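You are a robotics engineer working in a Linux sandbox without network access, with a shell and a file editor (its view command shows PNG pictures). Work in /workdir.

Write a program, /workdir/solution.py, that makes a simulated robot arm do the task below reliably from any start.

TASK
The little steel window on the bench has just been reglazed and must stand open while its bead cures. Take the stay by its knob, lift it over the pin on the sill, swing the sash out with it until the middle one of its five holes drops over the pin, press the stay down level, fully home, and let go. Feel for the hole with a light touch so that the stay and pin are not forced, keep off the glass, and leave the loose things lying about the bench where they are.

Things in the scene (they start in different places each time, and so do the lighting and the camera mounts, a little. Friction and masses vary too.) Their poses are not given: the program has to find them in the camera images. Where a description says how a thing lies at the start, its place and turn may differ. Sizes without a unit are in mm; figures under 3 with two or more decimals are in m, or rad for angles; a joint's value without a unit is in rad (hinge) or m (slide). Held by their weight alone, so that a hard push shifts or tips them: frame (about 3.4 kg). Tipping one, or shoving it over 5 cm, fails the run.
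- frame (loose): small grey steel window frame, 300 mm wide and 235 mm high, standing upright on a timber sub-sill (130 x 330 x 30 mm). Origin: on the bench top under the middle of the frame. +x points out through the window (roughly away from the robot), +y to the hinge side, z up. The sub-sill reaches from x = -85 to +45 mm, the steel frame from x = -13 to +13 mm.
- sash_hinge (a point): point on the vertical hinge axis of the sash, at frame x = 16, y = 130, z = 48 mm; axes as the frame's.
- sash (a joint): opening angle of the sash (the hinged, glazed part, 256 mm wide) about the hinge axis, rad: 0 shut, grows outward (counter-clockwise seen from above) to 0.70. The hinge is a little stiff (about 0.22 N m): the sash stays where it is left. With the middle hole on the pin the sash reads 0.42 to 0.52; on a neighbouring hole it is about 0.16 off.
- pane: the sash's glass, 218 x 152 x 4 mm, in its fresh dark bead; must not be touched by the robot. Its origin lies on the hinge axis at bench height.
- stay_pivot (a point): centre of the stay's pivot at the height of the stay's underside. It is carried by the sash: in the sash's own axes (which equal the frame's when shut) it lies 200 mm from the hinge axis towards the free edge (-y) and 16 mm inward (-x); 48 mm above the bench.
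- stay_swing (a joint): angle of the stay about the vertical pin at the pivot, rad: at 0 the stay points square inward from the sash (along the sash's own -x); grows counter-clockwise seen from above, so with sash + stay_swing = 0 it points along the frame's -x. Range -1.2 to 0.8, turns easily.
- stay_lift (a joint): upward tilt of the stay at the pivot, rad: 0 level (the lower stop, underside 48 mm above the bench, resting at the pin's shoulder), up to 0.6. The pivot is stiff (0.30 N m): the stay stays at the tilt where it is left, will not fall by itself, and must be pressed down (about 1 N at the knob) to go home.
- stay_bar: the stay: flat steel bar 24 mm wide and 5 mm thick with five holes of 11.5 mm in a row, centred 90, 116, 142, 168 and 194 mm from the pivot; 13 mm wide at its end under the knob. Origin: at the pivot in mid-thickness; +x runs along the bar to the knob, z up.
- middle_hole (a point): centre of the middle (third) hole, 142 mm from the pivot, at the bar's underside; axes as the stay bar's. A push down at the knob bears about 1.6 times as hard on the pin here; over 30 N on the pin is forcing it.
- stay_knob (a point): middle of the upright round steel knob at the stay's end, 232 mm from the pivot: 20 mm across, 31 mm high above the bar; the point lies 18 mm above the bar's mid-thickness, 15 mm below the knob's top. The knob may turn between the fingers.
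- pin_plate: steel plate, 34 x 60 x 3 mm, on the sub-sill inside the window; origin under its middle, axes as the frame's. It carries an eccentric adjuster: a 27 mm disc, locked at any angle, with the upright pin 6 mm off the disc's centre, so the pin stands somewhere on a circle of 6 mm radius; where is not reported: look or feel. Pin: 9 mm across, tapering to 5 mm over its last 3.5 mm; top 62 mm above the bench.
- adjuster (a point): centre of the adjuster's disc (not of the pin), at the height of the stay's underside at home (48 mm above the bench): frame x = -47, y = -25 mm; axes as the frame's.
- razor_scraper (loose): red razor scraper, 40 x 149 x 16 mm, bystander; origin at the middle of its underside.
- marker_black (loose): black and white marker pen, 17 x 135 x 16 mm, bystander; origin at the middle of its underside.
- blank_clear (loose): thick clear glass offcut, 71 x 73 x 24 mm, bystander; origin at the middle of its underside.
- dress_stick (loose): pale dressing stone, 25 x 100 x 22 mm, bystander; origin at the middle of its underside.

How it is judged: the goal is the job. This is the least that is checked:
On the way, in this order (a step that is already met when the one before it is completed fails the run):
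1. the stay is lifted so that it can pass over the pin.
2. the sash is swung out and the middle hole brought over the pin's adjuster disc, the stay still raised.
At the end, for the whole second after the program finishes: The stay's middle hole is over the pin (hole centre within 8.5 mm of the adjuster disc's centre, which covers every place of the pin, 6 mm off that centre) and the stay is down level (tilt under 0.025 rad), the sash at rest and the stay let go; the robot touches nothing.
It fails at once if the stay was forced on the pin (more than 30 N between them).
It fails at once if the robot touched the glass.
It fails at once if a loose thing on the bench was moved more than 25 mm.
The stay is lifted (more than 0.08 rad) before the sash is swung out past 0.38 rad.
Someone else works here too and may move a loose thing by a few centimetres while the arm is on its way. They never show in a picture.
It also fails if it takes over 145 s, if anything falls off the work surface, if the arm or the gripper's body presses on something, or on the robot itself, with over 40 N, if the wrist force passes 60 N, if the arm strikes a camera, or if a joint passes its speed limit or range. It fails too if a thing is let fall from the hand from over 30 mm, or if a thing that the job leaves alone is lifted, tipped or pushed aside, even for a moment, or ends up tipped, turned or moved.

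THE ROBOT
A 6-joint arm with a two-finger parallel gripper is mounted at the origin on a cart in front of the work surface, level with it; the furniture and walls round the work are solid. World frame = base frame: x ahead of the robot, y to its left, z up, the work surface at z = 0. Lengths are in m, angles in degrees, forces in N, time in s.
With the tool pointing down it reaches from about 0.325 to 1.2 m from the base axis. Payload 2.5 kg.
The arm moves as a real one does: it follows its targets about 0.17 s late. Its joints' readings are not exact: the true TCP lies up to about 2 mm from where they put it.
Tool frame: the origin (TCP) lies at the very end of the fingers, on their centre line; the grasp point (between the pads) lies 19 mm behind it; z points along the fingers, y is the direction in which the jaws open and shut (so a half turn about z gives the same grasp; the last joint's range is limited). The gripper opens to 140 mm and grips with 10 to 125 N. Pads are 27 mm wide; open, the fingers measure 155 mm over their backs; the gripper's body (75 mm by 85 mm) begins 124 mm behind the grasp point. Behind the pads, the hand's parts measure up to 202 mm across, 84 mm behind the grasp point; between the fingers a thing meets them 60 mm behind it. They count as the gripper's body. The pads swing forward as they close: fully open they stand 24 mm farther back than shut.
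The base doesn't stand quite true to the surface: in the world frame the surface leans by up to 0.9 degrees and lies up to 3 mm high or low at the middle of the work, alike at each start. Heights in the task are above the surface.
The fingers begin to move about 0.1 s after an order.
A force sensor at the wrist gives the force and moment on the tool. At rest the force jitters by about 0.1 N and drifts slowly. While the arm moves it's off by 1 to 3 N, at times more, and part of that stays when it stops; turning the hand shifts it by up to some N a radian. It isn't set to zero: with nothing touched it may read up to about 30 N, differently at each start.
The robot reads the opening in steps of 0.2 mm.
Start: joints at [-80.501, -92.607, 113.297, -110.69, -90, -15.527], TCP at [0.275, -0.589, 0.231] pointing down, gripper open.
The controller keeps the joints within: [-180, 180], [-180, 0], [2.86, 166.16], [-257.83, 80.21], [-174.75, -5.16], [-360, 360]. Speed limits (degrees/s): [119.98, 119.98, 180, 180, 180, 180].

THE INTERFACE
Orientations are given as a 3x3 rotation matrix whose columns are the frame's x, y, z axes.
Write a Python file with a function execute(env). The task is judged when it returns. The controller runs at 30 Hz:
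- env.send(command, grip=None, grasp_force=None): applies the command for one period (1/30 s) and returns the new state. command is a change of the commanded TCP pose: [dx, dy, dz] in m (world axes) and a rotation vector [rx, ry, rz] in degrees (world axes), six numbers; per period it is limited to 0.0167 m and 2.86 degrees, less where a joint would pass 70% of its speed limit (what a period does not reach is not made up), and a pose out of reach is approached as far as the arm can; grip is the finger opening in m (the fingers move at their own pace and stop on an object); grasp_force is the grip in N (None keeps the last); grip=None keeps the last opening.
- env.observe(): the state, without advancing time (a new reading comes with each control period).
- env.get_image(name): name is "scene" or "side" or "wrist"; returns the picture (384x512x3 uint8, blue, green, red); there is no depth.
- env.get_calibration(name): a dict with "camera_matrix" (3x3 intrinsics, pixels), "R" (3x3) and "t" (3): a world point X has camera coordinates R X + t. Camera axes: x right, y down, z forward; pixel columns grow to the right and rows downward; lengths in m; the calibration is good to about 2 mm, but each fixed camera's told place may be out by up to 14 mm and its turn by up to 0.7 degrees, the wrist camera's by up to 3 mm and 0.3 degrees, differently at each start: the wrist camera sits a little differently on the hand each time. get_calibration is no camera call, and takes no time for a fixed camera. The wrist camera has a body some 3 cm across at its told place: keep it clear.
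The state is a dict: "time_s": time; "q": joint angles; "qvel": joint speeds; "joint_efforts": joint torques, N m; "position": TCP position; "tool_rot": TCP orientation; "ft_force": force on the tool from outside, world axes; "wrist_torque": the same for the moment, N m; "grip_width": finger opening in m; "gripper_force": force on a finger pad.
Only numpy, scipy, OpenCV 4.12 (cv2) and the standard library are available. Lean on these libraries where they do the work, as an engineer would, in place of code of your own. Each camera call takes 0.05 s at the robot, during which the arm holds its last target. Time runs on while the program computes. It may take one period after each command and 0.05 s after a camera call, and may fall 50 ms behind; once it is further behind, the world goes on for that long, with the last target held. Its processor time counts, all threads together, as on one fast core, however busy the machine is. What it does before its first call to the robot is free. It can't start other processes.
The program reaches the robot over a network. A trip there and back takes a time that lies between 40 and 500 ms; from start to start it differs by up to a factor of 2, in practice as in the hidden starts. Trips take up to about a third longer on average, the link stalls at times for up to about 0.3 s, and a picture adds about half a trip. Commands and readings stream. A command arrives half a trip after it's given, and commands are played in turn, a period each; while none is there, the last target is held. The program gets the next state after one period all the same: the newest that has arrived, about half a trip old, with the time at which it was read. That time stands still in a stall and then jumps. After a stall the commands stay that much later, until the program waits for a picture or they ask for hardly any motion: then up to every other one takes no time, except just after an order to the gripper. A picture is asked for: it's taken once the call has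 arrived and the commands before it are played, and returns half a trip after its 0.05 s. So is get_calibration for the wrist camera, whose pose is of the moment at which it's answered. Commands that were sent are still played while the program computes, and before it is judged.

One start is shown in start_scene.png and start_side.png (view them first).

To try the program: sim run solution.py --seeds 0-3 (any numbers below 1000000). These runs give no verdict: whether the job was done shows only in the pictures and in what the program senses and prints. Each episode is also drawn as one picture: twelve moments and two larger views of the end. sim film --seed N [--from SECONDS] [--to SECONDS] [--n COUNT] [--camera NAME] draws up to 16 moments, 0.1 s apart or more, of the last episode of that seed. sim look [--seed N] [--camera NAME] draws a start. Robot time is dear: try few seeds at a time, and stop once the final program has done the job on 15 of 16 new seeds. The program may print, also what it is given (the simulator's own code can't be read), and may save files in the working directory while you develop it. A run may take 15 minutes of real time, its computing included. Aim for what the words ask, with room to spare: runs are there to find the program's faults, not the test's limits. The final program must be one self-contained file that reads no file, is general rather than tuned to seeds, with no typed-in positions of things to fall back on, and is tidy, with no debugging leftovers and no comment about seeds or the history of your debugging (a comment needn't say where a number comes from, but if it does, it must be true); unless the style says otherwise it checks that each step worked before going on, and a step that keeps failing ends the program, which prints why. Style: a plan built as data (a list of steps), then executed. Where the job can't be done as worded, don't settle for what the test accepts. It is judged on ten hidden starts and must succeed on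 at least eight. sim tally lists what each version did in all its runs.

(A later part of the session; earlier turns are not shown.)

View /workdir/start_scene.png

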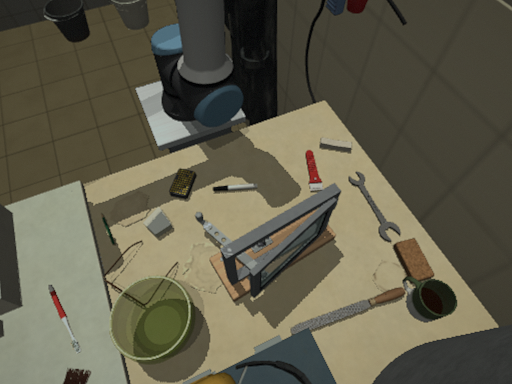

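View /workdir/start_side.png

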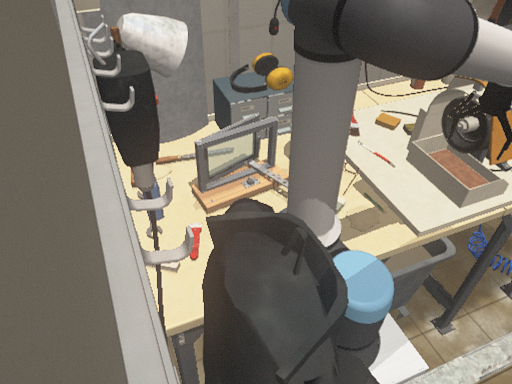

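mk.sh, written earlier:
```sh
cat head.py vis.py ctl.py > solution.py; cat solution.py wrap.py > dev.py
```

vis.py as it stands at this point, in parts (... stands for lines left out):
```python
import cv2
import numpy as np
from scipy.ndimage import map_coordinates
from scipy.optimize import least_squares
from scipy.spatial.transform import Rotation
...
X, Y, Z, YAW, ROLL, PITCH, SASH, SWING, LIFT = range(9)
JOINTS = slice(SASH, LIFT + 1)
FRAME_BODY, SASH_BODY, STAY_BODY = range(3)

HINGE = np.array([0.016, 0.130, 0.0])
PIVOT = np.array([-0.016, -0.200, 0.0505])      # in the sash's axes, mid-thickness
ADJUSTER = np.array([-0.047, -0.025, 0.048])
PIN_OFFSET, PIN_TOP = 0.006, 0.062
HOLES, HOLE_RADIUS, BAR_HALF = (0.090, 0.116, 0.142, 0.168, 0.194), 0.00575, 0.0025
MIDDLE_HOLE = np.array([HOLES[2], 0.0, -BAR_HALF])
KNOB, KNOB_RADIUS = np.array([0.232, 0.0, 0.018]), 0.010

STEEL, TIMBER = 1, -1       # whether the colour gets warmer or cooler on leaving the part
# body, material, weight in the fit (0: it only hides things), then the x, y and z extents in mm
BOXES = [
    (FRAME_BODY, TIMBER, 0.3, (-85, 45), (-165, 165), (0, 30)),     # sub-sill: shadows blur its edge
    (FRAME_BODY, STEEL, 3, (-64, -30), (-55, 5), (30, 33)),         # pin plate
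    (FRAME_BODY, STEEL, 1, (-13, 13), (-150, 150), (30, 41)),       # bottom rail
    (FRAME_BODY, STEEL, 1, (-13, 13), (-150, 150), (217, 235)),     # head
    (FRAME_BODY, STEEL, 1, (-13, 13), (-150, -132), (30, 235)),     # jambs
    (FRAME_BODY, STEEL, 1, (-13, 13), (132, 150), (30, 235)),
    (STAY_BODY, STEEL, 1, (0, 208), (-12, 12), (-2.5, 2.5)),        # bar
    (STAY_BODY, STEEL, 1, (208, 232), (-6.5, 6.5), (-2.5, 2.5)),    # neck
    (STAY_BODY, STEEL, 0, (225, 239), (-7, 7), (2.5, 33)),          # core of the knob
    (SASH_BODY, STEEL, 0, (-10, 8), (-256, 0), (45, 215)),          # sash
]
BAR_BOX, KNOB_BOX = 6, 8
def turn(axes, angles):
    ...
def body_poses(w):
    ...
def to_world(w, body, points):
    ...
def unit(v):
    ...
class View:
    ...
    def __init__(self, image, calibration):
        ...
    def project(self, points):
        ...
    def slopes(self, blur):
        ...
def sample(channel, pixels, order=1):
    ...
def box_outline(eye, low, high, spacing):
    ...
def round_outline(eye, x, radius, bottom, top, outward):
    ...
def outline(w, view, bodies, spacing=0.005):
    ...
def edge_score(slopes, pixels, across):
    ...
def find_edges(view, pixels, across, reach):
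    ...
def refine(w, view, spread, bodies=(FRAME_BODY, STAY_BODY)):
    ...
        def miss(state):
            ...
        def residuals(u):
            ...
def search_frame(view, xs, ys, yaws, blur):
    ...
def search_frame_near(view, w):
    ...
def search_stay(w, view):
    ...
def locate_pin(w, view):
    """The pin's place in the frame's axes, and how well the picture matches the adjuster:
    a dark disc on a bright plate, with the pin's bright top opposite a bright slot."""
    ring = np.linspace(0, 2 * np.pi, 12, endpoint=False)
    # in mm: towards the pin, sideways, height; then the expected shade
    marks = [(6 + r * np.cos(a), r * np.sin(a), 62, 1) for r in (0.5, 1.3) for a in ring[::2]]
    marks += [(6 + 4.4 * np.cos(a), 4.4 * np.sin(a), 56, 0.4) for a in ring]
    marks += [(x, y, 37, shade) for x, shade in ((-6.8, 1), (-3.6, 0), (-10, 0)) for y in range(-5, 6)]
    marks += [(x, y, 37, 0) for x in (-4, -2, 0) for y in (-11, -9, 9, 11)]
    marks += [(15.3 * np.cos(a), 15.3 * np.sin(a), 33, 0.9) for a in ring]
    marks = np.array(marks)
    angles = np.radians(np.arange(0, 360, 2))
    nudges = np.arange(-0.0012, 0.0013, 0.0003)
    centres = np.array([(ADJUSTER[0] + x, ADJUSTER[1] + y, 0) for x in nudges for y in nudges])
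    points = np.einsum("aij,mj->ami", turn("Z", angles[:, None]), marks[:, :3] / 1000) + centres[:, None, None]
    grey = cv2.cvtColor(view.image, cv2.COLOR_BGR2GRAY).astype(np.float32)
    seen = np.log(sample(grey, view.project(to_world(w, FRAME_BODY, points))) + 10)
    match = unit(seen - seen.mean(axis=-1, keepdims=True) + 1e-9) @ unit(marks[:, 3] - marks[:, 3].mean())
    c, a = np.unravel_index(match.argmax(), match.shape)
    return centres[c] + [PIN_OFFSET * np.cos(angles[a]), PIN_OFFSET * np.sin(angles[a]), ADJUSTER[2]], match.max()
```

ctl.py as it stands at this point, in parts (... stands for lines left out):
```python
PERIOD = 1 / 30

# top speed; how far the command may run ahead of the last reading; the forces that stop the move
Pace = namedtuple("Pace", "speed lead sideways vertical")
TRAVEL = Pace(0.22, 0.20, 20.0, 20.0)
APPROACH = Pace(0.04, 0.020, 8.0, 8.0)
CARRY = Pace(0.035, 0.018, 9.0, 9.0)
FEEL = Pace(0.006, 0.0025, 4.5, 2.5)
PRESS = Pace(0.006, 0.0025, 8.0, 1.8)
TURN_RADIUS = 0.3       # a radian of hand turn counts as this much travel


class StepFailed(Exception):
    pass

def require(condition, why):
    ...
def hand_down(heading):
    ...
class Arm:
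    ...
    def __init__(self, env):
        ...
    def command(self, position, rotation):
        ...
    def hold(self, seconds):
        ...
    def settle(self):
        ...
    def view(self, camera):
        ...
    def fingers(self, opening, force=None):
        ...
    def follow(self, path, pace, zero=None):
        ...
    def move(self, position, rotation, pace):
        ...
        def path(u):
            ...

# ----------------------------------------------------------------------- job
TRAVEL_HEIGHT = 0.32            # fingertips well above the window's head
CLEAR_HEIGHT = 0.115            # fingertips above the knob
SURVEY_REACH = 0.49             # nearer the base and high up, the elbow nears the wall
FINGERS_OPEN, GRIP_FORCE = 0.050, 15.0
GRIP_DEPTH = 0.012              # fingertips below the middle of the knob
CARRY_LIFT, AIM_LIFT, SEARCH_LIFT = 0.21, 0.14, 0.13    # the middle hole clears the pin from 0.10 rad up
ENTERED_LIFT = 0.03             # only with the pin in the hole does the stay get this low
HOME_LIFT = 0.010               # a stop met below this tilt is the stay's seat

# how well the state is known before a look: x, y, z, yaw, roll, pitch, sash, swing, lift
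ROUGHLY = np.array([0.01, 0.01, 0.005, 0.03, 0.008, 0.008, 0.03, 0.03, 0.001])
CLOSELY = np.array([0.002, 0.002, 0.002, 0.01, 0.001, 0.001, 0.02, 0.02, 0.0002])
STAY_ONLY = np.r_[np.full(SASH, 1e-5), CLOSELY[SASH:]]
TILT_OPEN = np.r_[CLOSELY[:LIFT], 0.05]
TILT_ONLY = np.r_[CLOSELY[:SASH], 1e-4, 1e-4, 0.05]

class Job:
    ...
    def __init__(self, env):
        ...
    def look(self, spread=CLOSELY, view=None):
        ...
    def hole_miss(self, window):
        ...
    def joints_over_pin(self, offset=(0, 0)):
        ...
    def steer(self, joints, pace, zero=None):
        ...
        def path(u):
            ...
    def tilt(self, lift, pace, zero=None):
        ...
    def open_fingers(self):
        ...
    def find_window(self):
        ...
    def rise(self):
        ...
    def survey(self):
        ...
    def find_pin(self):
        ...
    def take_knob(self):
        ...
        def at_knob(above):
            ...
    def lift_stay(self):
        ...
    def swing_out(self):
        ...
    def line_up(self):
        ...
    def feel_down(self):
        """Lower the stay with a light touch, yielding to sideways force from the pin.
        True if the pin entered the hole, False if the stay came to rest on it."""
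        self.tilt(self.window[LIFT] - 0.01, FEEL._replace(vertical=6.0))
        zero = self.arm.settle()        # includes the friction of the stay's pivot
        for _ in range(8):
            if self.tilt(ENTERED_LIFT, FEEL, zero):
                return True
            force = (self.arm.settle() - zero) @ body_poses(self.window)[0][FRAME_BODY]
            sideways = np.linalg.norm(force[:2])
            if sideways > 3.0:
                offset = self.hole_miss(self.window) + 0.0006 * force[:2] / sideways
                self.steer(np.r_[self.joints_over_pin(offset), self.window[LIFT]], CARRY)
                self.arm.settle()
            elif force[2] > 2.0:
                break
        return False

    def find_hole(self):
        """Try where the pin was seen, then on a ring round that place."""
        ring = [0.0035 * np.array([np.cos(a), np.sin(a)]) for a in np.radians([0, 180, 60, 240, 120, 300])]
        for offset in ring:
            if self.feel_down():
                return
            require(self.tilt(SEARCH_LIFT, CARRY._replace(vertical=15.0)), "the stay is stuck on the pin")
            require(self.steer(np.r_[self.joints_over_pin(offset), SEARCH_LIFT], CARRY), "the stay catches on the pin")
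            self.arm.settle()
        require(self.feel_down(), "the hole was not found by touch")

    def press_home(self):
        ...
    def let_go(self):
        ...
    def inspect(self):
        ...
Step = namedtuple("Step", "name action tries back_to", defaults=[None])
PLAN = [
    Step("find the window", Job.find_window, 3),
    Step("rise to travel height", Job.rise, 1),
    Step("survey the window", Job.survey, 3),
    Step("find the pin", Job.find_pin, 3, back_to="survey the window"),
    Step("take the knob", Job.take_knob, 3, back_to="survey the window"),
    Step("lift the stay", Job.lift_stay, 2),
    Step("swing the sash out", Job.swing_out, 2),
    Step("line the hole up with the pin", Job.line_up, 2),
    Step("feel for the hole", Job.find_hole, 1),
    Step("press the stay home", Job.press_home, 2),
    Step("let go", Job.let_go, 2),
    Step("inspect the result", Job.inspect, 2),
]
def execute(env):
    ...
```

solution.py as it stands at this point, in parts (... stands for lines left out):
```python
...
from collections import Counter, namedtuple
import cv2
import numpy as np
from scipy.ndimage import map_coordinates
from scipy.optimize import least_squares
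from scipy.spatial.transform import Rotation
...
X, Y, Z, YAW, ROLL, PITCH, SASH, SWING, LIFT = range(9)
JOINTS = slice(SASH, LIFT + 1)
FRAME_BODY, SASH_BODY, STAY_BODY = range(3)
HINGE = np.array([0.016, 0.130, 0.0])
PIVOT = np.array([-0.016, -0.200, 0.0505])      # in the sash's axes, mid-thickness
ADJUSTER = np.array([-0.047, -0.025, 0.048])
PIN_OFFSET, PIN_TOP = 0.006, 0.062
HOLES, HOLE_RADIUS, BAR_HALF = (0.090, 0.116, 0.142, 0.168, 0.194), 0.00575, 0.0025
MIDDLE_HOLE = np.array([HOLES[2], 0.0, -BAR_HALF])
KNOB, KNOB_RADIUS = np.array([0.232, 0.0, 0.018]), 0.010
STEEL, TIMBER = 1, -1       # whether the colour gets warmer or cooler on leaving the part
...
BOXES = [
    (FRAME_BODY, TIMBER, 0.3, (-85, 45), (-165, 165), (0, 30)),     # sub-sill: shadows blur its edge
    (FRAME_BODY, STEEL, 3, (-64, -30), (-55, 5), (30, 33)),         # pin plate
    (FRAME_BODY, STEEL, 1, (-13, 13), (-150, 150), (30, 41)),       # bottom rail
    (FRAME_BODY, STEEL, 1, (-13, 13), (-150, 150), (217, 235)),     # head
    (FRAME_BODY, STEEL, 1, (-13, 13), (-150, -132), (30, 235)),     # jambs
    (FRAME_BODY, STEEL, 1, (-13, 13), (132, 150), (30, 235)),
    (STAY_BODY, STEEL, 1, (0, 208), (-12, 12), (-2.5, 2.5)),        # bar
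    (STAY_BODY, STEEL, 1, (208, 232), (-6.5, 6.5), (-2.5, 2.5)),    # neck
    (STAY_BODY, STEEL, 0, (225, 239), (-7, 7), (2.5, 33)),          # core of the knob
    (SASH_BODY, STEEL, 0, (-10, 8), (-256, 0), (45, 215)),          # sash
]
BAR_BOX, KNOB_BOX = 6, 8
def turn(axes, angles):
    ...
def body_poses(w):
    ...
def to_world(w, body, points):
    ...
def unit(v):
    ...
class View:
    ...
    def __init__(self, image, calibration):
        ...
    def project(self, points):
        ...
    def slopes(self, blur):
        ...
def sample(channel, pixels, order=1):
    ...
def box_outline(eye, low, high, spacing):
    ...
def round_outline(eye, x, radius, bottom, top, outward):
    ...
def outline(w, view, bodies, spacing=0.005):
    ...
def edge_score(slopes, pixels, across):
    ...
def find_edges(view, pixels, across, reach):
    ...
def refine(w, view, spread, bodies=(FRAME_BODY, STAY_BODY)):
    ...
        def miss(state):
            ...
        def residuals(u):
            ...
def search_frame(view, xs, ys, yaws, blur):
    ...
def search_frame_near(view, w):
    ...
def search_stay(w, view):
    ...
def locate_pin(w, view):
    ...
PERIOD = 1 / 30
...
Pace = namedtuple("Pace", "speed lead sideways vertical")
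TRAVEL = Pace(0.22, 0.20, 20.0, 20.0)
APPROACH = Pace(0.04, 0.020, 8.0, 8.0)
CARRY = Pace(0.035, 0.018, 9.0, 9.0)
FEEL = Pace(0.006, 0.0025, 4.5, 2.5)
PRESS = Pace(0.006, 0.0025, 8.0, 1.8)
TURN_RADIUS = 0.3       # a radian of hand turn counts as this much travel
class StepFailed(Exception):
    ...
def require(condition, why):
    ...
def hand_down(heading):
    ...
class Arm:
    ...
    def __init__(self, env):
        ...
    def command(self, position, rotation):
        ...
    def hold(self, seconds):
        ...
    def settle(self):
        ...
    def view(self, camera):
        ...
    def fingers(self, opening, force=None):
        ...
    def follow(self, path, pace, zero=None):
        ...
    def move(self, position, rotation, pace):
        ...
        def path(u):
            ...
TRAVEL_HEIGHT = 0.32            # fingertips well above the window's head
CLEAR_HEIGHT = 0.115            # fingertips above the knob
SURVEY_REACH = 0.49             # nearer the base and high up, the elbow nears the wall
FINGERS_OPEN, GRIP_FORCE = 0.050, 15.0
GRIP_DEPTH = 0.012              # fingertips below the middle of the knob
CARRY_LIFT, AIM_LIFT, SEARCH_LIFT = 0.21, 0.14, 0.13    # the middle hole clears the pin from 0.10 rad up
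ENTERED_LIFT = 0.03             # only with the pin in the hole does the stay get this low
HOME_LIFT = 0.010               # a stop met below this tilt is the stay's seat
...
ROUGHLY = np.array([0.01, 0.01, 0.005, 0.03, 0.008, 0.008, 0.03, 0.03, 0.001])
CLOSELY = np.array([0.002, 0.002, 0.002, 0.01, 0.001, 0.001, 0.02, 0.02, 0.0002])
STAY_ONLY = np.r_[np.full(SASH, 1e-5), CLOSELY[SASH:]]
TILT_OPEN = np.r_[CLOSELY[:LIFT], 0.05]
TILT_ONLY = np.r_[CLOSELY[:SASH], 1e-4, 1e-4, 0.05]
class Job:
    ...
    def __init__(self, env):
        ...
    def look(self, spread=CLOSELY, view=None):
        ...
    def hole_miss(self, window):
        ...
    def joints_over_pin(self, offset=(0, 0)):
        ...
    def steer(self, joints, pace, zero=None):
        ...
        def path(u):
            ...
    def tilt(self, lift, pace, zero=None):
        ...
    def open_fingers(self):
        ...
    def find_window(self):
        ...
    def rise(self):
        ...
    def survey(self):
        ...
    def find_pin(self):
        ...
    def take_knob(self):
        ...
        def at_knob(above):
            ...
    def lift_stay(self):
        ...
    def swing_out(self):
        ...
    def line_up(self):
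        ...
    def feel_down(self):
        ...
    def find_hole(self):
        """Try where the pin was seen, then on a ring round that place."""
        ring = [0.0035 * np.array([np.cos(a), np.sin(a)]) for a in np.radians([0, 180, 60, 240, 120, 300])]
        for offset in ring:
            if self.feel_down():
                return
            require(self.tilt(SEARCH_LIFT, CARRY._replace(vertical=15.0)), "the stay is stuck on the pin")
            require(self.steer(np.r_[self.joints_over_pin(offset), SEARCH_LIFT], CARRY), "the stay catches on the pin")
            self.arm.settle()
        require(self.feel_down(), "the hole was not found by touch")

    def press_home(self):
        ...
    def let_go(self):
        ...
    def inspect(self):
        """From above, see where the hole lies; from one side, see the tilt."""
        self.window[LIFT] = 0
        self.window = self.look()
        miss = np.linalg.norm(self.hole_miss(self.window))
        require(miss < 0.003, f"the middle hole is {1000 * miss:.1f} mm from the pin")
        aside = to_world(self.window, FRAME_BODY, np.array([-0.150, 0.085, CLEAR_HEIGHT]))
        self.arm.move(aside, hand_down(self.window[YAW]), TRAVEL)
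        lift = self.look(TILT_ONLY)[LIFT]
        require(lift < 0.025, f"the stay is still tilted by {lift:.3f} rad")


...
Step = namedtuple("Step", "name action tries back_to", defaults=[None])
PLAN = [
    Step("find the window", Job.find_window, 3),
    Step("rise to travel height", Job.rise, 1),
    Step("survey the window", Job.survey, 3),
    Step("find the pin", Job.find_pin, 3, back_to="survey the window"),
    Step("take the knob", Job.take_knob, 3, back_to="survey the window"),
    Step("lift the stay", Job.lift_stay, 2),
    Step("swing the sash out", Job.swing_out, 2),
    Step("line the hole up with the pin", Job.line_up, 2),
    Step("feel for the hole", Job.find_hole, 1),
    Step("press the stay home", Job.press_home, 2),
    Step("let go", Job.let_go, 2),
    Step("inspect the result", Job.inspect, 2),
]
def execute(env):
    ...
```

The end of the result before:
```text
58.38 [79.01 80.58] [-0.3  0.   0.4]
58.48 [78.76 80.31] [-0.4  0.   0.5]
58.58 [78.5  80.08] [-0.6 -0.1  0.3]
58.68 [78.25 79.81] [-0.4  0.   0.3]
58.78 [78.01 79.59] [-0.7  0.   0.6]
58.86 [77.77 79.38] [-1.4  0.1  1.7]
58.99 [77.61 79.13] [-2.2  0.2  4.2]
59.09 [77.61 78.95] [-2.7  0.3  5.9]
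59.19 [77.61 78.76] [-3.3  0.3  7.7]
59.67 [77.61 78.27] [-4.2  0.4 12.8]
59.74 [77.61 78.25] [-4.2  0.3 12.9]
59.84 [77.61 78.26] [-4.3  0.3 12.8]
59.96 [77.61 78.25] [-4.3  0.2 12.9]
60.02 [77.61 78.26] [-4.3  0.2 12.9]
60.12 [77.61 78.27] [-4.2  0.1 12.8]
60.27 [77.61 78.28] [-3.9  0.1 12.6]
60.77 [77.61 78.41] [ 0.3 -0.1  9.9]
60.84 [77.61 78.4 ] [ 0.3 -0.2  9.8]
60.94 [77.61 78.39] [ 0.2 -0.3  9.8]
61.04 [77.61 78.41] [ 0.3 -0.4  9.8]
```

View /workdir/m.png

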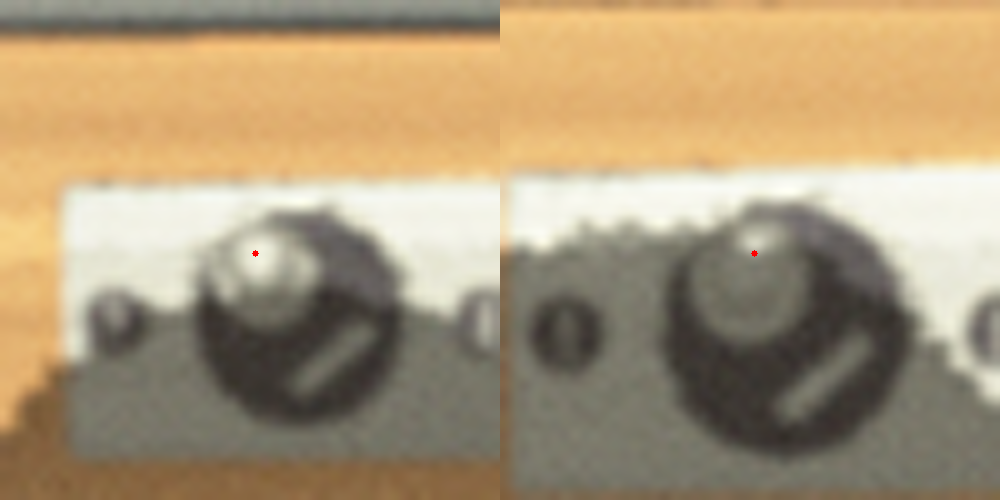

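```bash
cd /workdir; python3 - <<'E'
s=open('vis.py').read().replace("np.arange(-0.0012, 0.0013, 0.0003)","np.arange(-0.0006, 0.0007, 0.0003)").replace("PIN_OFFSET, PIN_TOP = 0.006, 0.062","PIN_OFFSET = 0.006");open('vis.py','w').write(s)
s=open('ctl.py').read()
s=s.replace("FEEL = Pace(0.006, 0.0025, 4.5, 2.5)\n","TOUCH = Pace(0.002, 0.0009, 4.5, 2.0)       # a landing on the pin's top gives about 7 N a mm\nFEEL = Pace(0.006, 0.0020, 4.5, 2.5)\n")
a=s.index("CARRY_LIFT, AIM_LIFT");b=s.index("# how well")
s=s[:a]+'''# tilts of the stay, rad; at the middle hole it is level with the pin's top at 0.10
CARRY_LIFT = 0.21
AIM_LIFT = 0.14
ABOVE_TIP, BELOW_TIP = 0.12, 0.085
ENTERED_LIFT = 0.03             # only with the pin in the hole does the stay get this low
HOME_LIFT = 0.010               # a stop met below this tilt is the stay's seat

'''+s[b:]
s=s.replace("        self.tilt(self.window[LIFT] - 0.01, FEEL._replace(vertical=6.0))\n","        self.tilt(ABOVE_TIP, FEEL._replace(vertical=6.0), self.arm.settle())\n")
s=s.replace("            if self.tilt(ENTERED_LIFT, FEEL, zero):","            if self.tilt(min(self.window[LIFT], BELOW_TIP), TOUCH, zero) and self.tilt(ENTERED_LIFT, FEEL, zero):")
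s=s.replace("if sideways > 3.0:","if sideways > max(2.5, 0.55 * force[2]):     # more than friction on the pin's top")
s=s.replace("elif force[2] > 2.0:","elif force[2] > 1.8:")
s=s.replace('''            require(self.tilt(SEARCH_LIFT, CARRY._replace(vertical=15.0)), "the stay is stuck on the pin")
            require(self.steer(np.r_[self.joints_over_pin(offset), SEARCH_LIFT], CARRY), "the stay catches on the pin")
            self.arm.settle()
''','''            require(self.tilt(AIM_LIFT, CARRY._replace(vertical=20.0)), "the stay is stuck on the pin")
            self.arm.settle()
            require(self.steer(np.r_[self.joints_over_pin(offset), AIM_LIFT], CARRY), "the stay catches on the pin")
''')
open('ctl.py','w').write(s)
E
sh mk.sh; (cat dev.py; echo "OFF=[7.0,-1.5,0]"; cat inj.py) > devB.py; sim run devB.py --seeds 13
```

```text
seed 13: ran (140.32 s, 5.94 s of it while the program computed)
  peaks (forces smoothed over 0.04 s; joint_speed as a share of its limit): {'wrist_N': 6.68, 'joint_speed': 0.28}; upsets: ['frame was moved 32 mm at 15.3 s']
  printed:
    trip 0.17
       0.6 find the windo [0.568  0.148  0.     0.3491 0.15   0.     0.    ] [] 
       5.2 rise to travel [0.568  0.148  0.     0.3491 0.15   0.     0.    ] [] 
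      11.9 survey the win [ 0.5752  0.1425 -0.0013  0.3542  0.0911  0.1876  0.    ] [0, [0.94, 0.0], [0.95, 0.94, 0.0]] 
      15.6 find the pin   [ 0.5752  0.1425 -0.0013  0.3542  0.0911  0.1876  0.    ] [[0.04, 0.24, -0.0]] 
    find the pin: try 1 of 3 failed: the frame is not where expected (fit 0.04)
      19.0 survey the win [ 0.5577  0.1159 -0.0018  0.3548  0.0892  0.1909 -0.0001] [[0.92, 0.0], [0.96, 0.9, -0.0]] 
      25.2 find the pin   [ 0.5566  0.1151 -0.0022  0.3528  0.0906  0.1903  0.0001] [[0.96, 0.95, 0.0], ('pin', [-42.5, -21.0], 0.76), [0.94, 0.91, 0.0], ('pin', [-41.8, -22.0], 0.81)] 
      33.4 take the knob  [ 0.5572  0.1158 -0.0022  0.3559  0.084   0.2036  0.0001] [[0.99, 0.98, 0.0], 0, [0.99, 0.97, 0.0]] 
      38.0 lift the stay  [ 0.5572  0.1158 -0.0022  0.3559  0.084   0.2036  0.21  ] [[0.96, 0.98, 0.194]] 
      49.6 swing the sash [ 0.5564  0.1153 -0.0022  0.3552  0.5412 -0.7317  0.14  ] [[0.98, 0.93, 0.14]] [1.1 0.2]
      53.0 line the hole  [ 0.5564  0.1152 -0.0021  0.3551  0.534  -0.7274  0.14  ] [[0.98, 0.96, 0.14], [0.97, 0.94, 0.14]] [-0.1 -0. ]
     135.2 feel for the h [ 0.5564  0.1152 -0.0021  0.3551  0.549  -0.7112  0.0991] [(87.8, [1.2, 0.6, 0.0]), (83.2, [1.0, 0.4, 0.4]), (78.7, [-1.5, 0.6, 5.5]), (87.8, [1.1, 0.4, -2.3]), (87.8, [-1.7, -0.4, -1.6]), (83.2, [-1.5, -0.2, 1.0]), (78.2, [-2.6, -0.1, 6.3]), (87.8, [1.1, 0.2, -2.4]), (87.8, [1.3, 0.4, -2.3]), (83.2, [-0.1, 0.3, 0.6]), (78.6, [-1.7, 0.3, 4.0]), (87.8, [1.1, 0.2, -2.4]), (87.7, [-1.7, -0.3, -1.6]), (83.1, [-1.6, -0.2, 0.9]), (78.5, [-2.5, -0.0, 6.2]), (87.7, [1.0, 0.2, -2.5]), (87.9, [1.3, 0.5, -2.6]), (83.3, [0.1, 0.3, 0.5]), (78.9, [-1.7, 0.2, 5.1]), (87.9, [1.3, 0.2, -2.5]), (87.7, [1.2, 0.2, -2.4]), (83.1, [-0.3, 0.1, 0.7]), (78.7, [-2.1, 0.1, 4.9]), (87.7, [1.1, 0.1, -2.3]), (87.9, [-1.2, -0.1, -1.8]), (83.3, [-1.3, -0.0, 1.0]), (78.5, [-2.4, 0.0, 6.1])] [ 1.7 -3. ]
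    feel for the hole: try 1 of 1 failed: the hole was not found by touch
    Stopped: could not feel for the hole.
    /workdir/d/r_77734.pkl
seed 13 drawn, picture: /workdir/pics/film_12_13.png
1 run
```

```bash
cd /workdir; python3 - <<'E'
s=open('ctl.py').read()
s=s.replace("ring = [0.0035 *","ring = [0.005 *")
s=s.replace('''still tilted by {lift:.3f} rad")
''','''still tilted by {lift:.3f} rad")
        print(f"Sash at {self.window[SASH]:.3f} rad, hole {1000 * miss:.1f} mm from the pin, tilt {lift:.3f} rad.")
''')
open('ctl.py','w').write(s)
E
sh mk.sh; (cat dev.py; echo "OFF=[7.0,-1.5,0]"; cat inj.py) > devB.py; sim run devB.py --seeds 13 | cut -c1-420 | grep -v -E "rise|survey|find the"; cat solution.py
```

```text
seed 13: ran (113.31 s, 4.92 s of it while the program computed)
  peaks (forces smoothed over 0.04 s; joint_speed as a share of its limit): {'wrist_N': 6.62, 'joint_speed': 0.29}; upsets: ['frame was moved 32 mm at 14.6 s']
  printed:
    trip 0.17
      32.2 take the knob  [ 0.5572  0.1158 -0.0024  0.3548  0.0845  0.2042  0.0001] [[0.99, 0.98, 0.0], 0, [0.99, 0.97, 0.0]] 
      36.6 lift the stay  [ 0.5572  0.1158 -0.0024  0.3548  0.0845  0.2042  0.21  ] [[0.94, 0.97, 0.188]] 
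      48.4 swing the sash [ 0.5564  0.1153 -0.0023  0.3551  0.5381 -0.7359  0.14  ] [[0.98, 0.94, 0.14]] [1.1 0.3]
      50.0 line the hole  [ 0.5564  0.1152 -0.0022  0.3552  0.5339 -0.7334  0.14  ] [[0.97, 0.96, 0.14]] [0.4 0.2]
      96.7 feel for the h [ 0.5564  0.1152 -0.0022  0.3552  0.4974 -0.7187  0.03  ] [(87.4, [1.2, 0.5, 0.2]), (82.8, [0.9, 0.5, 0.3]), (78.4, [-1.5, 0.6, 5.5]), (87.4, [1.2, 0.5, -2.3]), (87.4, [-1.6, -0.4, -1.5]), (82.9, [-1.7, -0.3, 1.0]), (77.8, [-2.7, -0.1, 6.2]), (87.4, [1.1, 0.1, -2.4]), (87.4, [1.1, 0.4, -2.3]), (82.9, [-0.2, 0.3, 0.6]), (72.6, [-3.6, -0.1, 4.6]), (72.6, [-1.1, 0.3, 0.8])] [-5.6  0.1]
     102.8 press the stay [ 0.5564  0.1152 -0.0022  0.3552  0.4974 -0.7187 -0.0186] [(62.1, [-2.6, 0.0, 1.2]), (50.8, [-3.4, -0.0, 3.5])] [-5.6  0.1]
     106.5 let go         [ 0.5564  0.1152 -0.0022  0.3552  0.4974 -0.7187 -0.0186] [0] [-5.6  0.1]
    Sash at 0.496 rad, hole 1.8 mm from the pin, tilt -0.000 rad.
     109.2 inspect        [ 0.5563  0.1151 -0.003   0.3533  0.4962 -0.719   0.    ] [[0.94, 0.97, 0.0], [0.88, 0.96, -0.0]] [ 1.2 -1.3]
    Done: the stay is home on its middle hole.
    /workdir/d/r_6657.pkl
seed 13 drawn, picture: /workdir/pics/film_13_13.png
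1 run
"""Prop a small steel window open on the middle hole of its stay.

An edge model of the window is fitted to the camera pictures. The hand takes the
stay's knob and then moves as if it were part of the stay, so every move is planned
in the window's own joints. The job is the list PLAN at the end of the file.
"""
from collections import Counter, namedtuple

import cv2
import numpy as np
from scipy.ndimage import map_coordinates
from scipy.optimize import least_squares
from scipy.spatial.transform import Rotation

# ---------------------------------------------------------------- the window
# A window state is the frame's pose followed by the three joints.
X, Y, Z, YAW, ROLL, PITCH, SASH, SWING, LIFT = range(9)
JOINTS = slice(SASH, LIFT + 1)
FRAME_BODY, SASH_BODY, STAY_BODY = range(3)

HINGE = np.array([0.016, 0.130, 0.0])
PIVOT = np.array([-0.016, -0.200, 0.0505])      # in the sash's axes, mid-thickness
ADJUSTER = np.array([-0.047, -0.025, 0.048])
PIN_OFFSET = 0.006
HOLES, HOLE_RADIUS, BAR_HALF = (0.090, 0.116, 0.142, 0.168, 0.194), 0.00575, 0.0025
MIDDLE_HOLE = np.array([HOLES[2], 0.0, -BAR_HALF])
KNOB, KNOB_RADIUS = np.array([0.232, 0.0, 0.018]), 0.010

STEEL, TIMBER = 1, -1       # whether the colour gets warmer or cooler on leaving the part
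# body, material, weight in the fit (0: it only hides things), then the x, y and z extents in mm
BOXES = [
    (FRAME_BODY, TIMBER, 0.3, (-85, 45), (-165, 165), (0, 30)),     # sub-sill: shadows blur its edge
    (FRAME_BODY, STEEL, 3, (-64, -30), (-55, 5), (30, 33)),         # pin plate
    (FRAME_BODY, STEEL, 1, (-13, 13), (-150, 150), (30, 41)),       # bottom rail
    (FRAME_BODY, STEEL, 1, (-13, 13), (-150, 150), (217, 235)),     # head
    (FRAME_BODY, STEEL, 1, (-13, 13), (-150, -132), (30, 235)),     # jambs
    (FRAME_BODY, STEEL, 1, (-13, 13), (132, 150), (30, 235)),
    (STAY_BODY, STEEL, 1, (0, 208), (-12, 12), (-2.5, 2.5)),        # bar
    (STAY_BODY, STEEL, 1, (208, 232), (-6.5, 6.5), (-2.5, 2.5)),    # neck
    (STAY_BODY, STEEL, 0, (225, 239), (-7, 7), (2.5, 33)),          # core of the knob
    (SASH_BODY, STEEL, 0, (-10, 8), (-256, 0), (45, 215)),          # sash
]
BAR_BOX, KNOB_BOX = 6, 8


def turn(axes, angles):
    return Rotation.from_euler(axes, angles).as_matrix()


def body_poses(w):
    """World rotations (3, 3, 3) and origins (3, 3) of the frame, the sash and the stay."""
    frame = turn("ZXY", w[YAW:PITCH + 1])
    sash = frame @ turn("Z", w[SASH])
    stay = sash @ turn("ZY", [np.pi + w[SWING], -w[LIFT]])
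    hinge = w[:3] + frame @ HINGE
    return np.array([frame, sash, stay]), np.array([w[:3], hinge, hinge + sash @ PIVOT])


def to_world(w, body, points):
    """World position of points fixed in a body (one body, or one for each point)."""
    rotations, origins = body_poses(w)
    return np.einsum("...ij,...j->...i", rotations[body], points) + origins[body]


def unit(v):
    return v / np.linalg.norm(v, axis=-1, keepdims=True)


# -------------------------------------------------------------------- vision
class View:
    """A calibrated picture. Steel is bluer than the bench and timber is redder,
    in light as in shadow, so edges are taken from the ratio of red to blue."""

    def __init__(self, image, calibration):
        self.image = image
        self.K, self.R, self.t = (np.array(calibration[k]) for k in ("camera_matrix", "R", "t"))
        self.eye = -self.R.T @ self.t
        smooth = cv2.GaussianBlur(image.astype(np.float32), (0, 0), 0.7) + 4
        self.blue, self.red = smooth[..., 0].copy(), smooth[..., 2].copy()
        self.warmth = np.log(self.red / self.blue)
        black = (smooth.max(axis=2) < 26).astype(np.uint8)      # the gripper
        black = cv2.morphologyEx(black, cv2.MORPH_OPEN, np.ones((5, 5), np.uint8))
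        self.usable = 1.0 - cv2.dilate(black, np.ones((9, 9), np.uint8)).astype(np.float32)

    def project(self, points):
        p = (points @ self.R.T + self.t) @ self.K.T
        return p[..., :2] / p[..., 2:]

    def slopes(self, blur):
        """The warmth's change along columns and along rows, over blur pixels."""
        smooth = cv2.GaussianBlur(self.warmth, (0, 0), blur)
        return [blur * self.usable * slope for slope in np.gradient(smooth)[::-1]]


def sample(channel, pixels, order=1):
    return map_coordinates(channel, [pixels[..., 1], pixels[..., 0]], order=order, mode="constant")


def box_outline(eye, low, high, spacing):
    """Points, tangents and outward directions along a box's silhouette seen from eye."""
    axes = np.eye(3)
    for along in range(3):
        a, b = (along + 1) % 3, (along + 2) % 3
        count = int((high[along] - low[along]) / spacing)
        for sa, ca in ((-1, low[a]), (1, high[a])):
            for sb, cb in ((-1, low[b]), (1, high[b])):
                if count > 1 and (sa * (eye[a] - ca) > 0) != (sb * (eye[b] - cb) > 0):
                    run = np.linspace(low[along], high[along], count + 2)[1:-1]
                    yield np.outer(run, axes[along]) + ca * axes[a] + cb * axes[b], \
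                        axes[along], sa * axes[a] + sb * axes[b]


def round_outline(eye, x, radius, bottom, top, outward):
    """Silhouette of an upright cylinder (outward = 1) or bore (-1) on the stay."""
    angle = np.linspace(0, 2 * np.pi, 16, endpoint=False)
    radial = np.c_[np.cos(angle), np.sin(angle), 0 * angle]
    points = [x, 0, 0] + radius * radial
    wall_seen = outward * np.sum((eye - points) * radial, axis=1) > 0
    points[:, 2] = np.where(wall_seen, bottom, top)
    return points, np.cross([0, 0, 1], radial), outward * radial


def outline(w, view, bodies, spacing=0.005):
    """The visible silhouette of the model: each point's body, its place in that body,
    the picture direction across the edge in which the colour gets warmer, and its weight."""
    rotations, origins = body_poses(w)
    eyes = np.einsum("bji,bj->bi", rotations, view.eye - origins)
    boxes = [(body, material, weight, *np.transpose(size) / 1000) for body, material, weight, *size in BOXES]
    parts = [(body, i, weight, points, tangent, material * outward)
             for i, (body, material, weight, low, high) in enumerate(boxes) if weight and body in bodies
             for points, tangent, outward in box_outline(eyes[body], low, high, spacing)]
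    if STAY_BODY in bodies:
        eye = eyes[STAY_BODY]
        parts += [(STAY_BODY, BAR_BOX, 1, *round_outline(eye, x, HOLE_RADIUS, -BAR_HALF, BAR_HALF, -1))
                  for x in HOLES[:4]]       # the fifth hole is seen only in part
        parts.append((STAY_BODY, KNOB_BOX, 0.3, *round_outline(eye, KNOB[0], KNOB_RADIUS, 0.008, 0.030, 1)))
    body, owner, weight = (np.concatenate([np.full(len(p[3]), p[k]) for p in parts]) for k in (0, 1, 2))
    local, tangent, warm = (np.concatenate([np.broadcast_to(p[k], p[3].shape) for p in parts]) for k in (3, 4, 5))

    world = to_world(w, body, local)
    pixels = view.project(world)
    tangent, warm = (view.project(to_world(w, body, local + 1e-4 * d)) - pixels for d in (tangent, warm))
    across = unit(tangent[:, ::-1] * [1, -1])
    across *= np.sign(np.sum(across * warm, axis=1, keepdims=True))

    keep = (world @ view.R[2] + view.t[2]) > 0.03
    for i, (box_body, material, _, low, high) in enumerate(boxes):
        ray = (world - view.eye) @ rotations[box_body]
        with np.errstate(divide="ignore", invalid="ignore"):
            cuts = (np.array([low, high])[:, None] - eyes[box_body]) / ray
        enter, leave = cuts.min(axis=0).max(axis=1), cuts.max(axis=0).min(axis=1)
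        hidden = enter < 0.999 if material == TIMBER else enter > 0    # steel on steel shows no edge
        keep &= ~((enter < leave) & hidden & (owner != i))
    return body[keep], local[keep], across[keep], weight[keep]


def edge_score(slopes, pixels, across):
    """Mean strength (1 at most) of the colour edges under outlines given in pixels."""
    strength = sum(sample(slope, pixels, 0) * across[:, k] for k, slope in enumerate(slopes))
    return np.clip(strength / 0.07, -0.3, 1).mean(axis=-1)


def find_edges(view, pixels, across, reach):
    """Offset to the best colour edge across each outline point, and whether there is one."""
    step = 0.5
    offsets = np.arange(-reach - 2 * step, reach + 2.5 * step, step)
    lines = pixels[:, None] + offsets[:, None] * across[:, None]
    red, blue = sample(view.red, lines) + 1e-3, sample(view.blue, lines) + 1e-3
    # this cross product peaks midway across an edge, however unlike the two sides' brightness
    change = red[:, 2:] * blue[:, :-2] - blue[:, 2:] * red[:, :-2]
    rows = np.arange(len(pixels))
    best = 1 + np.argmax(change[:, 1:-1], axis=1)
    before, peak, after = (change[rows, best + k] for k in (-1, 0, 1))
    fraction = 0.5 * (before - after) / np.minimum(before - 2 * peak + after, -1e-6)
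    found = (peak > np.maximum(before, after)) & (peak > 0.025 * (red * blue)[rows, best + 1])
    seen = sample(view.usable, lines, 0).min(axis=1) > 0
    return offsets[best + 1] + step * fraction, found & seen, seen


def refine(w, view, spread, bodies=(FRAME_BODY, STAY_BODY)):
    """Fit the model to the picture, starting from w, which is good to about spread.
    Returns the new state and, for each body, the share of its outline that fits."""
    prior = w.copy()
    for reach in (5, 3, 2, 2):
        body, local, across, weight = outline(w, view, bodies)
        pixels = view.project(to_world(w, body, local))
        offset, found, seen = find_edges(view, pixels, across, reach)
        target = pixels + offset[:, None] * across

        def miss(state):
            return np.sum((view.project(to_world(state, body, local)) - target) * across, axis=1)

        def residuals(u):
            error = miss(prior + u * spread)[found] / (0.2 * reach)
            return np.r_[np.sign(error) * np.sqrt(weight[found] * np.log1p(error ** 2)), u]

        w = prior + spread * least_squares(residuals, (w - prior) / spread, method="lm", xtol=1e-4, ftol=1e-4).x
    good = found & (np.abs(miss(w)) < 1.3)
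    return w, {b: weight[good & (body == b)].sum() / max(weight[seen & (body == b)].sum(), 30) for b in bodies}


def search_frame(view, xs, ys, yaws, blur):
    """Best frame pose on a grid of places and headings."""
    best, best_score, slopes = None, -np.inf, view.slopes(blur)
    shifts = np.array([(x, y, 0) for x in xs - xs.mean() for y in ys - ys.mean()])
    for yaw in yaws:
        w = np.array([xs.mean(), ys.mean(), 0, yaw, 0, 0, 0.15, 0, 0])
        body, local, across, _ = outline(w, view, (FRAME_BODY,), spacing=0.014)
        scores = edge_score(slopes, view.project(to_world(w, body, local) + shifts[:, None]), across)
        if scores.max() > best_score:
            best_score = scores.max()
            w[:3] += shifts[scores.argmax()]
            best = w
    return best, best_score


def search_frame_near(view, w):
    steps = np.arange(-0.068, 0.07, 0.004)
    return search_frame(view, w[X] + steps, w[Y] + steps, w[YAW] + np.radians(np.arange(-18, 19)), blur=1.5)


def search_stay(w, view):
    """Best sash angle and stay swing for a known frame pose, the stay lying level."""
    best, best_score, slopes = None, -np.inf, view.slopes(1.2)
    for middle in np.arange(-1.1, 0.8, 0.2):
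        for sash in np.arange(0, 0.4, 0.0125):
            state = np.r_[w[:SASH], sash, middle, 0]
            _, local, across, _ = outline(state, view, (STAY_BODY,))
            trials = [np.r_[w[:SASH], sash, middle + d, 0] for d in np.arange(-0.1, 0.1, 0.0125)]
            pixels = view.project(np.array([to_world(s, STAY_BODY, local) for s in trials]))
            scores = edge_score(slopes, pixels, across) * len(local)
            if scores.max() > best_score:
                best, best_score = trials[scores.argmax()], scores.max()
    return best


def locate_pin(w, view):
    """The pin's place in the frame's axes, and how well the picture matches the adjuster:
    a dark disc on a bright plate, with the pin's bright top opposite a bright slot."""
    ring = np.linspace(0, 2 * np.pi, 12, endpoint=False)
    # in mm: towards the pin, sideways, height; then the expected shade
    marks = [(6 + r * np.cos(a), r * np.sin(a), 62, 1) for r in (0.5, 1.3) for a in ring[::2]]
    marks += [(6 + 4.4 * np.cos(a), 4.4 * np.sin(a), 56, 0.4) for a in ring]
    marks += [(x, y, 37, shade) for x, shade in ((-6.8, 1), (-3.6, 0), (-10, 0)) for y in range(-5, 6)]
    marks += [(x, y, 37, 0) for x in (-4, -2, 0) for y in (-11, -9, 9, 11)]
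    marks += [(15.3 * np.cos(a), 15.3 * np.sin(a), 33, 0.9) for a in ring]
    marks = np.array(marks)
    angles = np.radians(np.arange(0, 360, 2))
    nudges = np.arange(-0.0006, 0.0007, 0.0003)
    centres = np.array([(ADJUSTER[0] + x, ADJUSTER[1] + y, 0) for x in nudges for y in nudges])
    points = np.einsum("aij,mj->ami", turn("Z", angles[:, None]), marks[:, :3] / 1000) + centres[:, None, None]
    grey = cv2.cvtColor(view.image, cv2.COLOR_BGR2GRAY).astype(np.float32)
    seen = np.log(sample(grey, view.project(to_world(w, FRAME_BODY, points))) + 10)
    match = unit(seen - seen.mean(axis=-1, keepdims=True) + 1e-9) @ unit(marks[:, 3] - marks[:, 3].mean())
    c, a = np.unravel_index(match.argmax(), match.shape)
    return centres[c] + [PIN_OFFSET * np.cos(angles[a]), PIN_OFFSET * np.sin(angles[a]), ADJUSTER[2]], match.max()
< truncated lines 274-314 >
...m_matrix(rotation @ self.rotation.T).as_rotvec(degrees=True)
        self.state = self.env.send(np.r_[position - self.position, spin])
        self.position, self.rotation = position, rotation

    def hold(self, seconds):
        """Stand still; returns the mean force read meanwhile."""
        forces = []
        for _ in range(round(seconds / PERIOD)):
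            self.state = self.env.send(np.zeros(6))
            forces.append(self.state["ft_force"])
        return np.mean(forces, axis=0)

    def settle(self):
        """Wait until the readings have caught up with the commands; returns the force."""
        self.hold(0.3)
        self.env.get_calibration("wrist")       # answered only after all earlier commands
        return self.hold(0.15)

    def view(self, camera):
        self.hold(0.45)
        return View(self.env.get_image(camera), self.env.get_calibration(camera))

    def fingers(self, opening, force=None):
        """Move the fingers and wait for them to stop; returns the opening reached."""
        self.env.send(np.zeros(6), grip=opening, grasp_force=force)
        self.settle()
        for _ in range(20):
            before, when = self.state["grip_width"], self.state["time_s"]
            self.hold(0.2)
            if self.state["time_s"] > when + 0.1 and abs(self.state["grip_width"] - before) < 0.0003:
                break
        return self.state["grip_width"]

    def follow(self, path, pace, zero=None):
        """Follow path(u), u from 0 to 1, until the force departs from zero by more than
        the pace allows. Returns the u reached. The move slows down when the readings
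        fall behind, which bounds the overshoot however slow the link is."""
        zero = np.array(self.state["ft_force"]) if zero is None else zero
        poses = [path(u) for u in np.linspace(0, 1, 9)]
        length = 1e-5 + 8 * max(max(np.linalg.norm(q - p), TURN_RADIUS * Rotation.from_matrix(s @ r.T).magnitude())
                                for (p, r), (q, s) in zip(poses, poses[1:]))
        acceleration, speed, u = pace.speed / 0.4, 0.0, 0.0
        time_left = 5 + 2 * length * (1 / pace.speed + 1 / pace.lead)
        while u < 1:
            force = self.state["ft_force"] - zero
            if np.hypot(*force[:2]) > pace.sideways or abs(force[2]) > pace.vertical:
                break
            time_left -= PERIOD
            require(time_left > 0, "the arm does not follow its commands")
            lead = np.linalg.norm(self.position - self.state["position"])
            speed = min(speed + acceleration * PERIOD,
                        pace.speed * np.clip(1.5 * (1 - lead / pace.lead), 0, 1),
                        np.sqrt(2 * acceleration * (1 - u) * length))
            u = min(1.0, u + speed * PERIOD / length)
            self.command(*path(u))
        return u

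    def move(self, position, rotation, pace):
        """Go to a pose on an arc round the base: a chord would swing the elbow backwards."""
        start, end = (np.array([np.hypot(*p[:2]), np.arctan2(p[1], p[0]), p[2]]) for p in (self.position, position))
        first = self.rotation
        spin = Rotation.from_matrix(rotation @ first.T).as_rotvec()

        def path(u):
            radius, bearing, height = start + u * (end - start)
            return (np.array([radius * np.cos(bearing), radius * np.sin(bearing), height]),
                    Rotation.from_rotvec(u * spin).as_matrix() @ first)

        require(self.follow(path, pace) == 1, "the hand met something on its way")


# ----------------------------------------------------------------------- job
TRAVEL_HEIGHT = 0.32            # fingertips well above the window's head
CLEAR_HEIGHT = 0.115            # fingertips above the knob
SURVEY_REACH = 0.49             # nearer the base and high up, the elbow nears the wall
FINGERS_OPEN, GRIP_FORCE = 0.050, 15.0
GRIP_DEPTH = 0.012              # fingertips below the middle of the knob
# tilts of the stay, rad; at the middle hole it is level with the pin's top at 0.10
CARRY_LIFT = 0.21
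AIM_LIFT = 0.14
ABOVE_TIP, BELOW_TIP = 0.12, 0.085
ENTERED_LIFT = 0.03             # only with the pin in the hole does the stay get this low
HOME_LIFT = 0.010               # a stop met below this tilt is the stay's seat

# how well the state is known before a look: x, y, z, yaw, roll, pitch, sash, swing, lift
ROUGHLY = np.array([0.01, 0.01, 0.005, 0.03, 0.008, 0.008, 0.03, 0.03, 0.001])
CLOSELY = np.array([0.002, 0.002, 0.002, 0.01, 0.001, 0.001, 0.02, 0.02, 0.0002])
STAY_ONLY = np.r_[np.full(SASH, 1e-5), CLOSELY[SASH:]]
TILT_OPEN = np.r_[CLOSELY[:LIFT], 0.05]
TILT_ONLY = np.r_[CLOSELY[:SASH], 1e-4, 1e-4, 0.05]


class Job:
    """What is known about the window, and the steps. Each step checks its own result."""

    def __init__(self, env):
        self.arm = Arm(env)
        self.window = None      # window state
        self.pin = None         # in the frame's axes

    def look(self, spread=CLOSELY, view=None):
        """The window state that fits a wrist picture."""
        window, fit = refine(self.window, view or self.arm.view("wrist"), spread)
        require(fit[FRAME_BODY] > 0.5, f"the frame is not where expected (fit {fit[FRAME_BODY]:.2f})")
        require(fit[STAY_BODY] > 0.5, f"the stay is not where expected (fit {fit[STAY_BODY]:.2f})")
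        return window

    def hole_miss(self, window):
        """From the pin to the middle hole as it would lie with the stay level, in the frame's plane."""
        level = np.r_[np.zeros(SASH), window[SASH], window[SWING], 0]
        return (to_world(level, STAY_BODY, MIDDLE_HOLE) - self.pin)[:2]

    def joints_over_pin(self, offset=(0, 0)):
        """Sash angle and stay swing that put the middle hole over the pin, plus an offset."""
        return least_squares(lambda j: 1000 * (self.hole_miss(np.r_[np.zeros(SASH), j]) - offset), [0.47, -0.68]).x

    def steer(self, joints, pace, zero=None):
        """Move the held stay to (sash, swing, lift). False if a force stopped it short."""
        start, end = self.window, np.r_[self.window[:SASH], joints]
        rotations, origins = body_poses(start)
        grip_position = rotations[STAY_BODY].T @ (self.arm.position - origins[STAY_BODY])
        grip_rotation = rotations[STAY_BODY].T @ self.arm.rotation

        def path(u):
            rotations, origins = body_poses(start + u * (end - start))
            return origins[STAY_BODY] + rotations[STAY_BODY] @ grip_position, rotations[STAY_BODY] @ grip_rotation

        reached = self.arm.follow(path, pace, zero)
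        self.window = start + reached * (end - start)
        return reached == 1

    def tilt(self, lift, pace, zero=None):
        return self.steer(np.r_[self.window[SASH:LIFT], lift], pace, zero)

    def open_fingers(self):
        if abs(self.arm.state["grip_width"] - FINGERS_OPEN) > 0.005:
            require(self.arm.fingers(FINGERS_OPEN, GRIP_FORCE) > FINGERS_OPEN - 0.005, "the fingers do not open")

    def find_window(self):
        view = self.arm.view("scene")
        w, _ = search_frame(view, np.arange(0.40, 0.90, 0.008), np.arange(-0.30, 0.35, 0.008),
                            np.radians(np.arange(-54, 55, 3)), blur=2.0)
        self.window, score = search_frame_near(view, w)
        require(score > 0.3, f"no window in the scene picture (score {score:.2f})")

    def rise(self):
        self.arm.move(np.r_[self.arm.position[:2], TRAVEL_HEIGHT], self.arm.rotation, TRAVEL)

    def survey(self):
        """Find the frame and the stay afresh from above, also after the window has been moved."""
        arm = self.arm
        self.open_fingers()
        if arm.position[2] < CLEAR_HEIGHT - 0.01:
            arm.move(np.r_[arm.position[:2], CLEAR_HEIGHT], arm.rotation, APPROACH)
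        place = to_world(self.window, FRAME_BODY, np.array([-0.135, -0.04, 0]))[:2]
        place *= max(1, SURVEY_REACH / np.linalg.norm(place))
        arm.move(np.r_[place, TRAVEL_HEIGHT], hand_down(self.window[YAW]), TRAVEL)
        view = arm.view("wrist")
        w, _ = search_frame_near(view, self.window)
        self.window, _ = refine(w, view, ROUGHLY, bodies=(FRAME_BODY,))
        self.window = search_stay(self.window, view)
        self.window = self.look(ROUGHLY, view)

    def find_pin(self):
        """Read the adjuster from two places; the readings must agree."""
        pins = []
        for standpoint in ([-0.150, -0.040, 0.17], [-0.135, -0.025, CLEAR_HEIGHT]):
            self.arm.move(to_world(self.window, FRAME_BODY, np.array(standpoint)), hand_down(self.window[YAW]), TRAVEL)
            view = self.arm.view("wrist")
            self.window = self.look(ROUGHLY, view)
            pin, match = locate_pin(self.window, view)
            require(match > 0.5, f"the adjuster is not recognised (match {match:.2f})")
            pins.append(pin)
        require(np.linalg.norm(pins[0] - pins[1]) < 0.0025, "the two looks at the pin disagree")
        self.pin = np.mean(pins, axis=0)

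    def take_knob(self):
        arm = self.arm

        def at_knob(above):
            stay = body_poses(self.window)[0][STAY_BODY]
            return to_world(self.window, STAY_BODY, KNOB + [0, 0, above]), stay @ hand_down(np.pi)

        arm.move(*at_knob(0.045), TRAVEL)
        self.window = self.look()
        arm.move(*at_knob(-GRIP_DEPTH), APPROACH)
        width = arm.fingers(0.0, GRIP_FORCE)
        require(abs(width - 2 * KNOB_RADIUS) < 0.004, f"the fingers closed to {1000 * width:.0f} mm, not on the knob")
        self.window = self.look(STAY_ONLY)      # closing the fingers may have nudged it

    def lift_stay(self):
        require(self.tilt(CARRY_LIFT, CARRY), "the stay resists lifting")
        seen = self.look(TILT_OPEN)[LIFT]
        require(abs(seen - CARRY_LIFT) < 0.05, f"the stay is tilted by {seen:.2f} rad")

    def swing_out(self):
        require(self.steer(np.r_[self.joints_over_pin(), CARRY_LIFT], CARRY), "the sash resists swinging")
        require(self.tilt(AIM_LIFT, CARRY), "the stay met something above the pin")
        self.window = self.look()
        require(np.linalg.norm(self.hole_miss(self.window)) < 0.010, "the middle hole is not near the pin")

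    def line_up(self):
        for _ in range(4):
            if np.linalg.norm(self.hole_miss(self.window)) < 0.0005:
                return
            require(self.steer(np.r_[self.joints_over_pin(), AIM_LIFT], CARRY), "the stay resists lining up")
            self.window = self.look()
        require(np.linalg.norm(self.hole_miss(self.window)) < 0.0012, "the hole will not line up with the pin")

    def feel_down(self):
        """Lower the stay with a light touch, yielding to sideways force from the pin.
        True if the pin entered the hole, False if the stay came to rest on it."""
        self.tilt(ABOVE_TIP, FEEL._replace(vertical=6.0), self.arm.settle())
        zero = self.arm.settle()        # includes the friction of the stay's pivot
        for _ in range(8):
            if self.tilt(min(self.window[LIFT], BELOW_TIP), TOUCH, zero) and self.tilt(ENTERED_LIFT, FEEL, zero):
                return True
            force = (self.arm.settle() - zero) @ body_poses(self.window)[0][FRAME_BODY]
            sideways = np.linalg.norm(force[:2])
            if sideways > max(2.5, 0.55 * force[2]):     # more than friction on the pin's top
                offset = self.hole_miss(self.window) + 0.0006 * force[:2] / sideways
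                self.steer(np.r_[self.joints_over_pin(offset), self.window[LIFT]], CARRY)
                self.arm.settle()
            elif force[2] > 1.8:
                break
        return False

    def find_hole(self):
        """Try where the pin was seen, then on a ring round that place."""
        ring = [0.005 * np.array([np.cos(a), np.sin(a)]) for a in np.radians([0, 180, 60, 240, 120, 300])]
        for offset in ring:
            if self.feel_down():
                return
            require(self.tilt(AIM_LIFT, CARRY._replace(vertical=20.0)), "the stay is stuck on the pin")
            self.arm.settle()
            require(self.steer(np.r_[self.joints_over_pin(offset), AIM_LIFT], CARRY), "the stay catches on the pin")
        require(self.feel_down(), "the hole was not found by touch")

    def press_home(self):
        zero = self.arm.settle()
        require(not self.tilt(-0.05, PRESS, zero), "no seat was felt under the stay")
        push = (self.arm.settle() - zero)[2]
        require(self.window[LIFT] < HOME_LIFT and push > 1.0, "the stay stopped short of its seat")

    def let_go(self):
        arm = self.arm
        self.open_fingers()
        arm.move(arm.position + [0, 0, 0.055], arm.rotation, APPROACH)

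    def inspect(self):
        """From above, see where the hole lies; from one side, see the tilt."""
        self.window[LIFT] = 0
        self.window = self.look()
        miss = np.linalg.norm(self.hole_miss(self.window))
        require(miss < 0.003, f"the middle hole is {1000 * miss:.1f} mm from the pin")
        aside = to_world(self.window, FRAME_BODY, np.array([-0.150, 0.085, CLEAR_HEIGHT]))
        self.arm.move(aside, hand_down(self.window[YAW]), TRAVEL)
        lift = self.look(TILT_ONLY)[LIFT]
        require(lift < 0.025, f"the stay is still tilted by {lift:.3f} rad")
        print(f"Sash at {self.window[SASH]:.3f} rad, hole {1000 * miss:.1f} mm from the pin, tilt {lift:.3f} rad.")


# A failed step is tried again, or the plan resumes at the step named by back_to.
Step = namedtuple("Step", "name action tries back_to", defaults=[None])
PLAN = [
    Step("find the window", Job.find_window, 3),
    Step("rise to travel height", Job.rise, 1),
    Step("survey the window", Job.survey, 3),
    Step("find the pin", Job.find_pin, 3, back_to="survey the window"),
    Step("take the knob", Job.take_knob, 3, back_to="survey the window"),
    Step("lift the stay", Job.lift_stay, 2),
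    Step("swing the sash out", Job.swing_out, 2),
    Step("line the hole up with the pin", Job.line_up, 2),
    Step("feel for the hole", Job.find_hole, 1),
    Step("press the stay home", Job.press_home, 2),
    Step("let go", Job.let_go, 2),
    Step("inspect the result", Job.inspect, 2),
]


def execute(env):
    job = Job(env)
    names = [step.name for step in PLAN]
    failures = Counter()
    index = 0
    while index < len(PLAN):
        step = PLAN[index]
        try:
            step.action(job)
            index += 1
        except StepFailed as why:
            failures[step.name] += 1
            print(f"{step.name}: try {failures[step.name]} of {step.tries} failed: {why}")
            job.arm.settle()
            if failures[step.name] == step.tries:
                job.arm.fingers(FINGERS_OPEN)       # the stay's stiff pivot holds it where it is
                print(f"Stopped: could not {step.name}.")
                return
            index = names.index(step.back_to or step.name)
    print("Done: the stay is home on its middle hole.")
```

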